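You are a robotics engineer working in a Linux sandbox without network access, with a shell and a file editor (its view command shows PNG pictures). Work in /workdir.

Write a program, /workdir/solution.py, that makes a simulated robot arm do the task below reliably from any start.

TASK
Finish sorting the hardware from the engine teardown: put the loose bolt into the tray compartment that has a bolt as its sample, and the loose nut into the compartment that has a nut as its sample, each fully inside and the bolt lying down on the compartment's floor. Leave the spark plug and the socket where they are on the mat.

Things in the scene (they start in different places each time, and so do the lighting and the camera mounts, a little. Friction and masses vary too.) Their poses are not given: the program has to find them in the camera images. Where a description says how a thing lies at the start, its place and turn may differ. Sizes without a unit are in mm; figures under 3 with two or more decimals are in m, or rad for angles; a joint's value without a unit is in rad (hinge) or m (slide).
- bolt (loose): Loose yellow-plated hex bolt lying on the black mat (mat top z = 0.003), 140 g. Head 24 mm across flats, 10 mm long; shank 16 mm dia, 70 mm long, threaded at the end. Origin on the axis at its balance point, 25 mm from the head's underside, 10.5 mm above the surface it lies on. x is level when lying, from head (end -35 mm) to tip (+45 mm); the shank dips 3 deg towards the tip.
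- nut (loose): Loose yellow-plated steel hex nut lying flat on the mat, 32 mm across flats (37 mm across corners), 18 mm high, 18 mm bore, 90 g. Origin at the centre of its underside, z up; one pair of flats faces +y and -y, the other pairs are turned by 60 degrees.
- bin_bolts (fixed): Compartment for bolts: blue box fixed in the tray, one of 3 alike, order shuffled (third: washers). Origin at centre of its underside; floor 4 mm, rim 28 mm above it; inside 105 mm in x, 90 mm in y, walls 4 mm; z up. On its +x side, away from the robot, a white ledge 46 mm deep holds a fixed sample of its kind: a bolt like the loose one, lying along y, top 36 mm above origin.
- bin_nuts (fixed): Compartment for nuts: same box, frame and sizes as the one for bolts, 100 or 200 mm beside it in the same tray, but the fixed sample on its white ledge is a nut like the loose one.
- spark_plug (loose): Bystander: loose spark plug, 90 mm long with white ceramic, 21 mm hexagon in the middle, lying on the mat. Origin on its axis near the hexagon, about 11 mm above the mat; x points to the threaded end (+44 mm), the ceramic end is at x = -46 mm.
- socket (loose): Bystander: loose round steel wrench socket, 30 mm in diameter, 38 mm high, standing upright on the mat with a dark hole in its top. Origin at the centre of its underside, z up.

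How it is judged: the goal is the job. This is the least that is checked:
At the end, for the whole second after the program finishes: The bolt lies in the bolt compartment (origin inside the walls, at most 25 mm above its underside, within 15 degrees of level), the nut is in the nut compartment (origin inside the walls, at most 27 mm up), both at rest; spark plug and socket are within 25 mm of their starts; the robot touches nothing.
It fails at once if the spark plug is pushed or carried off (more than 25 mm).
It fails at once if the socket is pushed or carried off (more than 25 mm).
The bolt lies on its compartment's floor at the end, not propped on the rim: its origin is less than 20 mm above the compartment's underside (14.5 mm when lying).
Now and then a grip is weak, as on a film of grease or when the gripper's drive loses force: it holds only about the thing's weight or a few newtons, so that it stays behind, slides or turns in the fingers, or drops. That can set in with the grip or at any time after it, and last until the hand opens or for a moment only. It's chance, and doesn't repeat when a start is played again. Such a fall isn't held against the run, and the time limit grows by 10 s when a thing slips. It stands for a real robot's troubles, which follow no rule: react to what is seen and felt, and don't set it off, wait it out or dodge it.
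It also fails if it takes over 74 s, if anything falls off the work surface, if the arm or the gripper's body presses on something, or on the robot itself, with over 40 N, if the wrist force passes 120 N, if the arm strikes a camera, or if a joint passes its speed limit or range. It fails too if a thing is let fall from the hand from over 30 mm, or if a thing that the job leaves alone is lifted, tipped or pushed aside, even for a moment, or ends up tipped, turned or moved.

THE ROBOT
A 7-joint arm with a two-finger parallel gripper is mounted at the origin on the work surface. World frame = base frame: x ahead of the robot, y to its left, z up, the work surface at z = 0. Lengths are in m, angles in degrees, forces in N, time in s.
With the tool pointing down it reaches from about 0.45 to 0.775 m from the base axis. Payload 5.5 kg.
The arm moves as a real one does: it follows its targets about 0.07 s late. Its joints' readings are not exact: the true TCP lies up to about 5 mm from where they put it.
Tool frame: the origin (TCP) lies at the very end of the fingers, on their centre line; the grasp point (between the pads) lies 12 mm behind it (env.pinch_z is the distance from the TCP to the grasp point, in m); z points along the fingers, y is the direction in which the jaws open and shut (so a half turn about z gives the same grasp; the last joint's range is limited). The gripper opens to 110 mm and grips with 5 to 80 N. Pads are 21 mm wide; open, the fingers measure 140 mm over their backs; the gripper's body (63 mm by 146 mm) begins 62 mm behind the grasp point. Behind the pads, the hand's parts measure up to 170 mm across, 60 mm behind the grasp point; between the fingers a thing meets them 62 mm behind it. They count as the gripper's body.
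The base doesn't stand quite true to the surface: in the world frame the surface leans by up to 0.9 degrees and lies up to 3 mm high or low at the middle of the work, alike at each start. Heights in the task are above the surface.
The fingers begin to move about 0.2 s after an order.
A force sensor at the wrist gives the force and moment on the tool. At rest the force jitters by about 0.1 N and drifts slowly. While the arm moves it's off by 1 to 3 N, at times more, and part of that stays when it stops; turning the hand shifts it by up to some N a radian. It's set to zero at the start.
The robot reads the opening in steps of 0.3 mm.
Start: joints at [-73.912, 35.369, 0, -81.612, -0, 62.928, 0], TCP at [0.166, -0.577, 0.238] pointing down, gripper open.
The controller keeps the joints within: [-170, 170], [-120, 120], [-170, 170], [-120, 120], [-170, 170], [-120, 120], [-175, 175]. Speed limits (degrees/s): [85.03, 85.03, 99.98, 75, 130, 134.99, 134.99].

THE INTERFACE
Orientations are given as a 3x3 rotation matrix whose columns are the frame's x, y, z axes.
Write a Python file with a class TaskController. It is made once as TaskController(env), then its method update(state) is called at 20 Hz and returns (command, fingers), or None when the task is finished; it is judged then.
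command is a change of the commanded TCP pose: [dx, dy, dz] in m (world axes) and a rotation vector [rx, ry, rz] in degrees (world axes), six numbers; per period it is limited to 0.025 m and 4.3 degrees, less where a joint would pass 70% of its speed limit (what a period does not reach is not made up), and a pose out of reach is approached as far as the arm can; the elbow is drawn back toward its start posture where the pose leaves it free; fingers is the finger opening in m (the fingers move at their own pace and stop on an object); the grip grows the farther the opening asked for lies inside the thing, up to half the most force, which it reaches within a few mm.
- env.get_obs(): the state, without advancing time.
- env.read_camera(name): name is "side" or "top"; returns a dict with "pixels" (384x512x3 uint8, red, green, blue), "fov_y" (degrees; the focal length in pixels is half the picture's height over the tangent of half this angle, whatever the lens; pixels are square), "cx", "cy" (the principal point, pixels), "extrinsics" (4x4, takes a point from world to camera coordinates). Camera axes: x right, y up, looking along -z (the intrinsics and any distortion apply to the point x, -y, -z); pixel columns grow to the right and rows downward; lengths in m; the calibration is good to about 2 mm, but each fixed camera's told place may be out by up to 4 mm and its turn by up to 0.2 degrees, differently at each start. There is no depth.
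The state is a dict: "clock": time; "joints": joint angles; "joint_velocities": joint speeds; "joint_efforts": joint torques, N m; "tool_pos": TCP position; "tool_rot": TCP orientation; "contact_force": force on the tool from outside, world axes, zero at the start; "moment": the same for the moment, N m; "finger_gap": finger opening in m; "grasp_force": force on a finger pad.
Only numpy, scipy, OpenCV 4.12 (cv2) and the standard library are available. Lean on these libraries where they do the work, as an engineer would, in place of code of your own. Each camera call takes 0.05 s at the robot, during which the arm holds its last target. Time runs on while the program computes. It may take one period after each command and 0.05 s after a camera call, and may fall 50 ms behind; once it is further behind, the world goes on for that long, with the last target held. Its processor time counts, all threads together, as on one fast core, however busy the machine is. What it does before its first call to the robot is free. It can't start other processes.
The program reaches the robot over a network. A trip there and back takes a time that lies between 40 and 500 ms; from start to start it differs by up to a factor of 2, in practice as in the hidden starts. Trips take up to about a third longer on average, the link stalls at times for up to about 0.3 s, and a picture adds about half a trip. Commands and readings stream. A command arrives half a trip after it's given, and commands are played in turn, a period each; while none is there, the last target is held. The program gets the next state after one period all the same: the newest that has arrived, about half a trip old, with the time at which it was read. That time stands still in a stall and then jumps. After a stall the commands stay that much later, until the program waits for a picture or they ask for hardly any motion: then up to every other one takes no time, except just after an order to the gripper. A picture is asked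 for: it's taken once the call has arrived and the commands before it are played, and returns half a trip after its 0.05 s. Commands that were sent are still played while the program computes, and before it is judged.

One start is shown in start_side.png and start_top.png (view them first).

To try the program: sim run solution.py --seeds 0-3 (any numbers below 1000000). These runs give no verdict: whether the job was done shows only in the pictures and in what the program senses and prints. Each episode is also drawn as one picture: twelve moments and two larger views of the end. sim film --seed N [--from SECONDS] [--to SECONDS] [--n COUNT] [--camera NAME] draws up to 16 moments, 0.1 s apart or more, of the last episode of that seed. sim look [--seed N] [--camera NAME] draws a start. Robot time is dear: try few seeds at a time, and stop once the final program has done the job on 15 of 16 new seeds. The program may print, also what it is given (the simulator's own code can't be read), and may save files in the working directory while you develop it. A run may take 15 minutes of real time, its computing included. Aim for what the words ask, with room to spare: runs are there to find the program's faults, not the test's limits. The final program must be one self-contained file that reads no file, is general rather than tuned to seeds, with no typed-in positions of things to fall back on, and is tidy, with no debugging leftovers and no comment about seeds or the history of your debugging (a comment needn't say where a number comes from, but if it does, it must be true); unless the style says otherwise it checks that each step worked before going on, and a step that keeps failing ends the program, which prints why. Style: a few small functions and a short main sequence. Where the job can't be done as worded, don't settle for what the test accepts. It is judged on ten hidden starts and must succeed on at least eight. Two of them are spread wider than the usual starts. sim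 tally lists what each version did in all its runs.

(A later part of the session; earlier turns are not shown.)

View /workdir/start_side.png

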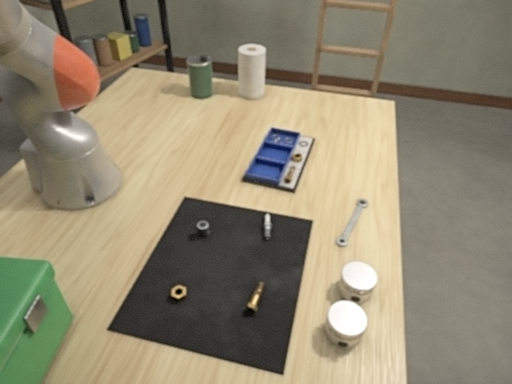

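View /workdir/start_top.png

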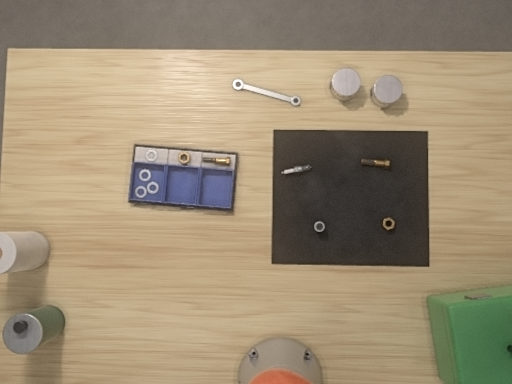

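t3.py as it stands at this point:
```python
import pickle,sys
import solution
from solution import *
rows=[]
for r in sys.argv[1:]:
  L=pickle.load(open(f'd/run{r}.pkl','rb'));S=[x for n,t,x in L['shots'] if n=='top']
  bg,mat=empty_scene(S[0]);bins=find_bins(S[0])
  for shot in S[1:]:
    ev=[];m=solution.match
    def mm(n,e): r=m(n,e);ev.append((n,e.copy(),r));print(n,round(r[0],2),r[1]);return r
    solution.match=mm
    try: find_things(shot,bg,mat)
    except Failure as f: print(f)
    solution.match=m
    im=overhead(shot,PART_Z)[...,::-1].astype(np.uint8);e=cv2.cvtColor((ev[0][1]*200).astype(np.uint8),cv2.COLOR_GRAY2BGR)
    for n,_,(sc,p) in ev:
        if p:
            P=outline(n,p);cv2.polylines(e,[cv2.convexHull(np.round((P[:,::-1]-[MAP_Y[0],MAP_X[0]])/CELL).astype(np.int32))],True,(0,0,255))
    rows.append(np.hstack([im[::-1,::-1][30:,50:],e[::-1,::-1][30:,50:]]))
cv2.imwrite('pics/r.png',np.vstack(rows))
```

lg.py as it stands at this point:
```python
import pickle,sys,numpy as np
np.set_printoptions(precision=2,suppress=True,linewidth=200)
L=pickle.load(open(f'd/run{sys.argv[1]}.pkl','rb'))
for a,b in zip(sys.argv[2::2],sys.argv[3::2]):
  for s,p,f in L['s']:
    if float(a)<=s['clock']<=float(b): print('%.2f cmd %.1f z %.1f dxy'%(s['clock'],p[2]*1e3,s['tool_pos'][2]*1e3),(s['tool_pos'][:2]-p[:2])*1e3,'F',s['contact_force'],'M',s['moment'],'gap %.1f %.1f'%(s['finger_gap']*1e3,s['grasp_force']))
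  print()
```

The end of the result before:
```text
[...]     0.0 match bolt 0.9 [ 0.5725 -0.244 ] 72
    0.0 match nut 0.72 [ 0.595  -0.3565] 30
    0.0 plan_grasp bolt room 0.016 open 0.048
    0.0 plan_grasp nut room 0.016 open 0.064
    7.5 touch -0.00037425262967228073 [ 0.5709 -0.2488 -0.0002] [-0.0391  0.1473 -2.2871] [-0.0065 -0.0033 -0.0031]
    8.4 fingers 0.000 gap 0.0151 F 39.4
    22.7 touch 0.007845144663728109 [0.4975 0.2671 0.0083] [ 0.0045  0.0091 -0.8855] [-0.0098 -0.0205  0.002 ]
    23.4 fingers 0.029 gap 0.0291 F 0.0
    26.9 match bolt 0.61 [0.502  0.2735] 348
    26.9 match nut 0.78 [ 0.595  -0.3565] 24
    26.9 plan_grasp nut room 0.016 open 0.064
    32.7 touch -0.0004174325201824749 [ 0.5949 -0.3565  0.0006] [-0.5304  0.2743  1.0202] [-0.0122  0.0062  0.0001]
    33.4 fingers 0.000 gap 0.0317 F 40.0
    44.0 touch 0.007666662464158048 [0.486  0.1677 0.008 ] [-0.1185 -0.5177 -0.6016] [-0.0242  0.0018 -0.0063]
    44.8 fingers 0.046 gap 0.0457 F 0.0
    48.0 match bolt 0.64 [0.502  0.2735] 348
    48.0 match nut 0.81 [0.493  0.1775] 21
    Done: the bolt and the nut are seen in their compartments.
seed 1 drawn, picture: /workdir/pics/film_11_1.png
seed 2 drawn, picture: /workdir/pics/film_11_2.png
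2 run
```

```bash
cd /workdir; python3 t3.py 219744353 219744361; python3 lg.py 219744361 6.0 8.6 17 18.5 22 23
```

View /workdir/pics/r.png

View /workdir/pics/film_11_1.png

```text
bolt 0.49 Pose(xy=array([0.5305, 0.4235]), yaw=np.float64(3.2986722862692828))
nut 0.81 Pose(xy=array([ 0.3925, -0.154 ]), yaw=np.float64(0.9948376736367679))
bolt 0.49 Pose(xy=array([0.5305, 0.4235]), yaw=np.float64(3.2986722862692828))
nut 0.85 Pose(xy=array([0.5665, 0.2165]), yaw=np.float64(0.7853981633974483))
bolt 0.61 Pose(xy=array([0.502 , 0.2735]), yaw=np.float64(6.073745796940266))
nut 0.78 Pose(xy=array([ 0.595 , -0.3565]), yaw=np.float64(0.4188790204786391))
bolt 0.64 Pose(xy=array([0.502 , 0.2735]), yaw=np.float64(6.073745796940266))
nut 0.81 Pose(xy=array([0.493 , 0.1775]), yaw=np.float64(0.3665191429188092))
6.01 cmd 2.0 z 3.0 dxy [-0.01  0.  ] F [-0.32  0.11  0.26] M [-0.01 -0.   -0.01] gap 48.0 0.0
6.05 cmd 1.9 z 2.9 dxy [-0.01  0.  ] F [-0.61  0.25  0.26] M [-0.01 -0.   -0.  ] gap 48.0 0.0
6.10 cmd 1.7 z 2.7 dxy [-0.01  0.  ] F [-0.13  0.27  0.13] M [-0.02 -0.   -0.  ] gap 48.0 0.0
6.15 cmd 1.6 z 2.6 dxy [-0.01  0.  ] F [-0.23  0.39  0.09] M [-0.01  0.01 -0.  ] gap 48.0 0.0
6.19 cmd 1.6 z 2.6 dxy [-0.01  0.  ] F [-0.4   0.29  0.42] M [-0.01 -0.   -0.01] gap 48.0 0.0
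6.25 cmd 1.4 z 2.4 dxy [0. 0.] F [-0.11 -0.08 -0.03] M [-0.01  0.01 -0.  ] gap 48.0 0.0
6.30 cmd 1.2 z 2.2 dxy [0. 0.] F [ 0.1   0.1  -0.04] M [-0.02  0.   -0.  ] gap 48.0 0.0
6.35 cmd 1.0 z 2.0 dxy [-0.  0.] F [-0.24  0.45  0.17] M [-0.01 -0.    0.  ] gap 48.0 0.0
6.40 cmd 0.9 z 1.9 dxy [-0.01  0.  ] F [-0.48 -0.05  0.11] M [-0.01  0.    0.01] gap 48.0 0.0
6.45 cmd 0.7 z 1.7 dxy [-0.01  0.  ] F [-0.2   0.04  0.23] M [-0.01 -0.01  0.  ] gap 48.0 0.0
6.48 cmd 0.7 z 1.7 dxy [-0.01 -0.  ] F [-0.15  0.08  0.09] M [-0.01 -0.01 -0.  ] gap 48.0 0.0
6.54 cmd 0.6 z 1.6 dxy [-0.  0.] F [0.04 0.05 0.12] M [-0.01  0.    0.  ] gap 48.0 0.0
6.60 cmd 0.4 z 1.4 dxy [ 0. -0.] F [-0.48 -0.16 -0.02] M [-0.    0.   -0.01] gap 48.0 0.0
6.66 cmd 0.2 z 1.2 dxy [ 0. -0.] F [-0.29 -0.05  0.22] M [-0.  0. -0.] gap 48.0 0.0
6.70 cmd 0.0 z 1.0 dxy [-0.  0.] F [-0.01  0.05  0.01] M [-0.01 -0.   -0.01] gap 48.0 0.0
6.73 cmd -0.1 z 0.9 dxy [-0.01  0.  ] F [-0.2   0.02  0.11] M [-0.01 -0.    0.01] gap 48.0 0.0
6.80 cmd -0.3 z 0.7 dxy [-0.01  0.  ] F [-0.01  0.15 -0.12] M [-0.01  0.    0.01] gap 48.0 0.0
6.85 cmd -0.3 z 0.7 dxy [-0.01  0.  ] F [-0.06 -0.11  0.26] M [-0.01 -0.01 -0.01] gap 48.0 0.0
6.90 cmd -0.4 z 0.6 dxy [-0.  0.] F [-0.18  0.13  0.09] M [-0.02 -0.01  0.  ] gap 48.0 0.0
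6.94 cmd -0.6 z 0.4 dxy [0. 0.] F [-0.13  0.31  0.28] M [-0.01 -0.01 -0.01] gap 48.0 0.0
7.01 cmd -0.8 z 0.2 dxy [-0. -0.] F [-0.    0.22  0.09] M [-0.02 -0.01 -0.  ] gap 48.0 0.0
7.05 cmd -1.0 z 0.0 dxy [-0.01  0.  ] F [-0.22 -0.12  0.04] M [-0.01  0.01 -0.  ] gap 48.0 0.0
7.10 cmd -1.1 z -0.1 dxy [-0.01  0.  ] F [-0.4   0.17  0.16] M [-0.01 -0.    0.01] gap 48.0 0.0
7.14 cmd -1.2 z -0.2 dxy [-0.01  0.  ] F [0.11 0.17 0.22] M [-0. -0.  0.] gap 48.0 0.0
7.19 cmd -1.3 z -0.3 dxy [-0.01  0.  ] F [0.11 0.04 0.18] M [-0.01  0.01  0.  ] gap 48.0 0.0
7.24 cmd 1.6 z -0.4 dxy [-0.  0.] F [-0.94  0.31  4.35] M [ 0.11  0.28 -0.  ] gap 48.0 2.1
7.31 cmd 1.6 z -0.5 dxy [ 0.01 -0.  ] F [-2.51  1.38 11.86] M [0.32 0.82 0.01] gap 48.0 5.8
7.34 cmd 1.6 z -0.5 dxy [ 0.01 -0.01] F [-4.4   1.85 16.08] M [ 0.45  1.11 -0.  ] gap 48.0 8.1
7.40 cmd 1.6 z -0.6 dxy [ 0.02 -0.01] F [-6.04  2.45 21.54] M [ 0.6   1.44 -0.01] gap 48.0 10.6
7.46 cmd 1.6 z -0.6 dxy [ 0.03 -0.01] F [-7.5   3.57 26.23] M [ 0.73  1.75 -0.  ] gap 48.0 13.0
7.50 cmd 1.6 z -0.6 dxy [ 0.03 -0.02] F [-8.63  3.59 29.24] M [ 0.81  1.94 -0.01] gap 48.0 14.5
7.55 cmd 1.6 z -0.2 dxy [-0.01  0.  ] F [-0.04  0.15 -2.29] M [-0.01 -0.   -0.  ] gap 48.0 0.0
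7.60 cmd 1.6 z 1.1 dxy [ 0.01 -0.  ] F [-0.21  0.18  1.58] M [-0.01  0.01  0.01] gap 48.0 0.0
7.64 cmd 1.6 z 1.6 dxy [ 0.09 -0.04] F [0.15 0.1  0.58] M [-0.02 -0.02 -0.  ] gap 48.0 0.0
7.70 cmd 1.6 z 1.7 dxy [ 0.05 -0.03] F [-0.19  0.48  0.04] M [-0. -0.  0.] gap 48.0 0.0
7.76 cmd 1.6 z 1.7 dxy [ 0.01 -0.01] F [-0.36 -0.06 -0.1 ] M [-0.01 -0.    0.  ] gap 48.0 0.0
7.79 cmd 1.6 z 1.6 dxy [ 0.01 -0.  ] F [-0.28  0.25  0.12] M [-0.01 -0.   -0.  ] gap 48.0 0.0
7.84 cmd 1.6 z 1.6 dxy [ 0. -0.] F [-0.63  0.1  -0.22] M [-0.01 -0.   -0.  ] gap 48.0 0.0
7.90 cmd 1.6 z 1.6 dxy [ 0. -0.] F [-0.56  0.22 -0.28] M [-0.02 -0.    0.  ] gap 48.0 0.0
7.95 cmd 1.6 z 1.6 dxy [-0.  0.] F [-0.25  0.24  0.06] M [-0.   -0.01 -0.01] gap 48.0 0.0
8.00 cmd 1.6 z 1.6 dxy [-0.01 -0.  ] F [-0.01  0.03 -0.06] M [-0.01  0.   -0.01] gap 47.4 0.0
8.05 cmd 1.6 z 1.6 dxy [-0. -0.] F [-0.23  0.05  0.02] M [-0.02 -0.   -0.01] gap 36.4 0.0
8.10 cmd 1.6 z 1.6 dxy [-0.1   0.04] F [-2.67  1.05  1.73] M [ 0.13  0.35 -0.02] gap 18.9 0.6
8.14 cmd 1.6 z 1.6 dxy [-0.01  0.02] F [-0.17  0.87  0.51] M [ 0.12 -0.02  0.02] gap 15.1 39.4
8.21 cmd 1.6 z 1.6 dxy [0.01 0.04] F [-0.34  0.6   0.33] M [ 0.1  -0.    0.02] gap 15.1 39.4
8.26 cmd 1.6 z 1.6 dxy [0.   0.04] F [-0.3   0.61  0.29] M [0.11 0.   0.03] gap 15.1 39.4
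8.30 cmd 1.6 z 1.6 dxy [-0.    0.04] F [-0.33  0.73  0.66] M [0.09 0.02 0.02] gap 15.1 39.4
8.34 cmd 1.6 z 1.6 dxy [0.   0.04] F [-0.46  0.64  0.49] M [0.1  0.01 0.02] gap 15.1 39.4
8.40 cmd 1.6 z 1.6 dxy [0.   0.04] F [-0.25  0.68  0.42] M [0.1  0.01 0.02] gap 15.1 39.4
8.45 cmd 2.5 z 1.6 dxy [0.   0.04] F [-0.35  0.59  0.45] M [0.1  0.   0.02] gap 15.1 39.4
8.51 cmd 4.2 z 1.6 dxy [0.   0.04] F [-0.52  0.49  0.21] M [0.11 0.01 0.02] gap 15.1 39.4
8.55 cmd 6.8 z 1.6 dxy [0.   0.04] F [-0.34  0.63  0.44] M [0.11 0.01 0.03] gap 15.1 39.4
8.59 cmd 10.2 z 1.6 dxy [0.   0.04] F [-0.25  0.54  0.5 ] M [0.1  0.   0.03] gap 15.1 39.4

17.00 cmd 33.1 z 35.1 dxy [-0.04 -0.02] F [ 0.16 -0.21 -1.38] M [-0.   -0.03  0.01] gap 15.1 39.4
17.04 cmd 32.8 z 34.8 dxy [-0.04 -0.02] F [ 0.11  0.01 -1.25] M [-0.02 -0.03 -0.  ] gap 15.1 39.4
17.09 cmd 32.5 z 34.5 dxy [-0.04 -0.02] F [ 0.01  0.08 -1.4 ] M [-0.02 -0.02  0.01] gap 15.1 39.4
17.14 cmd 32.3 z 34.3 dxy [-0.05 -0.03] F [ 0.22  0.27 -1.59] M [-0.02 -0.02  0.  ] gap 15.1 39.4
17.19 cmd 32.2 z 34.2 dxy [-0.06 -0.03] F [-0.01  0.03 -1.29] M [-0.02 -0.03  0.  ] gap 15.1 39.4
17.19 cmd 32.2 z 34.2 dxy [-0.06 -0.03] F [-0.01  0.03 -1.29] M [-0.02 -0.03  0.  ] gap 15.1 39.4
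17.30 cmd 31.6 z 33.6 dxy [-0.02 -0.01] F [-0.14  0.22 -1.33] M [-0.02 -0.02  0.  ] gap 15.1 39.4
17.35 cmd 31.1 z 33.1 dxy [-0.05 -0.02] F [ 0.12  0.48 -1.48] M [-0.02 -0.02 -0.  ] gap 15.1 39.4
17.40 cmd 30.7 z 32.7 dxy [-0.05 -0.02] F [-0.21  0.27 -1.44] M [-0.01 -0.02 -0.  ] gap 15.1 39.4
17.46 cmd 30.4 z 32.4 dxy [-0.05 -0.02] F [ 0.03  0.03 -1.54] M [-0.02 -0.01  0.01] gap 15.1 39.4
17.51 cmd 30.2 z 32.2 dxy [-0.05 -0.03] F [ 0.12  0.1  -1.58] M [-0.02 -0.02 -0.  ] gap 15.1 39.4
17.55 cmd 30.2 z 32.2 dxy [-0.06 -0.03] F [-0.13  0.2  -1.55] M [-0.03 -0.02 -0.  ] gap 15.1 39.4
17.60 cmd 30.0 z 32.0 dxy [-0.03 -0.01] F [ 0.24  0.05 -0.78] M [-0.02 -0.03 -0.  ] gap 15.1 39.4
17.65 cmd 29.6 z 31.6 dxy [-0.02 -0.01] F [ 0.2  -0.11 -1.28] M [-0.02 -0.03  0.  ] gap 15.1 39.4
17.69 cmd 29.1 z 31.1 dxy [-0.04 -0.02] F [-0.08  0.03 -1.46] M [-0.02 -0.02  0.  ] gap 15.1 39.4
17.74 cmd 28.8 z 30.8 dxy [-0.05 -0.02] F [ 0.09 -0.24 -1.25] M [-0.01 -0.02 -0.  ] gap 15.1 39.4
17.79 cmd 28.4 z 30.4 dxy [-0.05 -0.03] F [-0.09 -0.   -1.41] M [-0.02 -0.03  0.01] gap 15.1 39.4
17.84 cmd 28.2 z 30.2 dxy [-0.06 -0.03] F [-0.04  0.32 -1.31] M [-0.01 -0.02  0.  ] gap 15.1 39.4
17.90 cmd 28.1 z 30.1 dxy [-0.05 -0.02] F [-0.26  0.24 -1.23] M [-0.02 -0.03 -0.02] gap 15.1 39.4
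17.95 cmd 27.9 z 29.9 dxy [-0.04 -0.02] F [-0.21  0.03 -1.06] M [-0.03 -0.02  0.  ] gap 15.1 39.4
18.00 cmd 27.5 z 29.5 dxy [-0.03 -0.01] F [ 0.06  0.05 -1.21] M [-0.01 -0.03  0.01] gap 15.1 39.4
18.06 cmd 27.0 z 29.0 dxy [-0.04 -0.02] F [-0.16  0.26 -1.37] M [-0.02 -0.02  0.01] gap 15.1 39.4
18.11 cmd 26.7 z 28.7 dxy [-0.04 -0.02] F [-0.    0.29 -1.38] M [-0.02 -0.02 -0.  ] gap 15.1 39.4
18.14 cmd 26.5 z 28.5 dxy [-0.05 -0.02] F [-0.01  0.25 -1.31] M [-0.03 -0.02 -0.  ] gap 15.1 39.4
18.20 cmd 26.2 z 28.2 dxy [-0.05 -0.03] F [-0.12  0.11 -1.25] M [-0.03 -0.02  0.  ] gap 15.1 39.4
18.24 cmd 26.0 z 28.0 dxy [-0.05 -0.02] F [ 0.31  0.46 -1.09] M [-0.01 -0.02  0.  ] gap 15.1 39.4
18.30 cmd 25.8 z 27.8 dxy [-0.04 -0.01] F [ 0.02  0.33 -0.89] M [-0.01 -0.03  0.01] gap 15.1 39.4
18.36 cmd 25.4 z 27.4 dxy [-0.03 -0.01] F [-0.    0.05 -0.91] M [-0.03 -0.04  0.  ] gap 15.1 39.4
18.39 cmd 25.1 z 27.1 dxy [-0.04 -0.02] F [-0.04  0.3  -1.53] M [-0.02 -0.03  0.  ] gap 15.1 39.4
18.44 cmd 24.7 z 26.7 dxy [-0.05 -0.02] F [ 0.15  0.2  -1.05] M [-0.02 -0.03  0.  ] gap 15.1 39.4

22.00 cmd 9.0 z 10.0 dxy [-0.05 -0.02] F [ 0.13 -0.02 -1.1 ] M [-0.02 -0.03  0.  ] gap 15.1 39.4
22.06 cmd 8.8 z 9.8 dxy [-0.05 -0.03] F [ 0.28 -0.07 -1.38] M [-0.02 -0.03 -0.01] gap 15.1 39.4
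22.10 cmd 8.5 z 9.5 dxy [-0.05 -0.03] F [ 0.03  0.01 -1.32] M [-0.02 -0.02  0.  ] gap 15.1 39.4
22.15 cmd 8.3 z 9.3 dxy [-0.05 -0.02] F [ 0.03  0.06 -1.02] M [-0.02 -0.02 -0.  ] gap 15.1 39.4
22.20 cmd 8.0 z 9.0 dxy [-0.04 -0.02] F [-0.17  0.09 -1.16] M [-0.01 -0.03 -0.01] gap 15.1 39.4
22.25 cmd 7.7 z 8.7 dxy [-0.05 -0.02] F [ 0.03 -0.03 -1.34] M [-0.02 -0.02  0.  ] gap 15.1 39.4
22.31 cmd 7.4 z 8.4 dxy [-0.05 -0.02] F [ 0.2   0.21 -1.12] M [-0.02 -0.03  0.  ] gap 15.1 39.4
22.35 cmd 7.2 z 8.2 dxy [-0.04 -0.02] F [ 0.04  0.08 -1.25] M [-0.02 -0.02 -0.  ] gap 15.1 39.4
22.40 cmd 7.0 z 8.0 dxy [-0.05 -0.02] F [-0.13 -0.08 -0.89] M [-0.02 -0.02 -0.  ] gap 15.1 39.4
22.45 cmd 8.3 z 7.7 dxy [-0.05 -0.01] F [-0.87 -0.01  3.05] M [-0.09  0.12 -0.  ] gap 15.1 39.4
22.50 cmd 8.3 z 7.6 dxy [-0.02  0.01] F [-2.78 -1.16  9.96] M [-0.27  0.44 -0.  ] gap 15.1 39.4
22.55 cmd 8.3 z 7.5 dxy [-0.    0.02] F [-4.05 -1.96 16.35] M [-0.42  0.75  0.  ] gap 15.1 39.4
22.60 cmd 8.3 z 7.5 dxy [-0.02  0.02] F [-2.58 -1.17  8.96] M [-0.25  0.42  0.  ] gap 15.1 39.4
22.66 cmd 8.3 z 8.1 dxy [-0.01  0.01] F [ 0.11  0.   -0.82] M [-0.   -0.03  0.  ] gap 15.1 39.4
22.70 cmd 8.3 z 8.3 dxy [0. 0.] F [ 0.    0.01 -0.89] M [-0.01 -0.02  0.  ] gap 15.1 39.4
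22.75 cmd 8.3 z 8.3 dxy [-0.02 -0.01] F [ 0.04  0.14 -1.27] M [-0.02 -0.02 -0.  ] gap 15.1 39.4
22.80 cmd 8.3 z 8.3 dxy [-0.03 -0.01] F [-0.12 -0.2  -1.27] M [-0.01 -0.02 -0.  ] gap 15.1 39.4
22.84 cmd 8.3 z 8.3 dxy [-0.04 -0.02] F [-0.01 -0.12 -1.35] M [-0.01 -0.02  0.01] gap 15.1 39.4
22.90 cmd 8.3 z 8.3 dxy [-0.05 -0.02] F [-0.12  0.07 -1.28] M [-0.02 -0.02  0.  ] gap 15.1 39.4
22.94 cmd 8.3 z 8.3 dxy [-0.05 -0.02] F [-0.03  0.13 -1.22] M [-0.02 -0.03  0.01] gap 15.1 39.4
```

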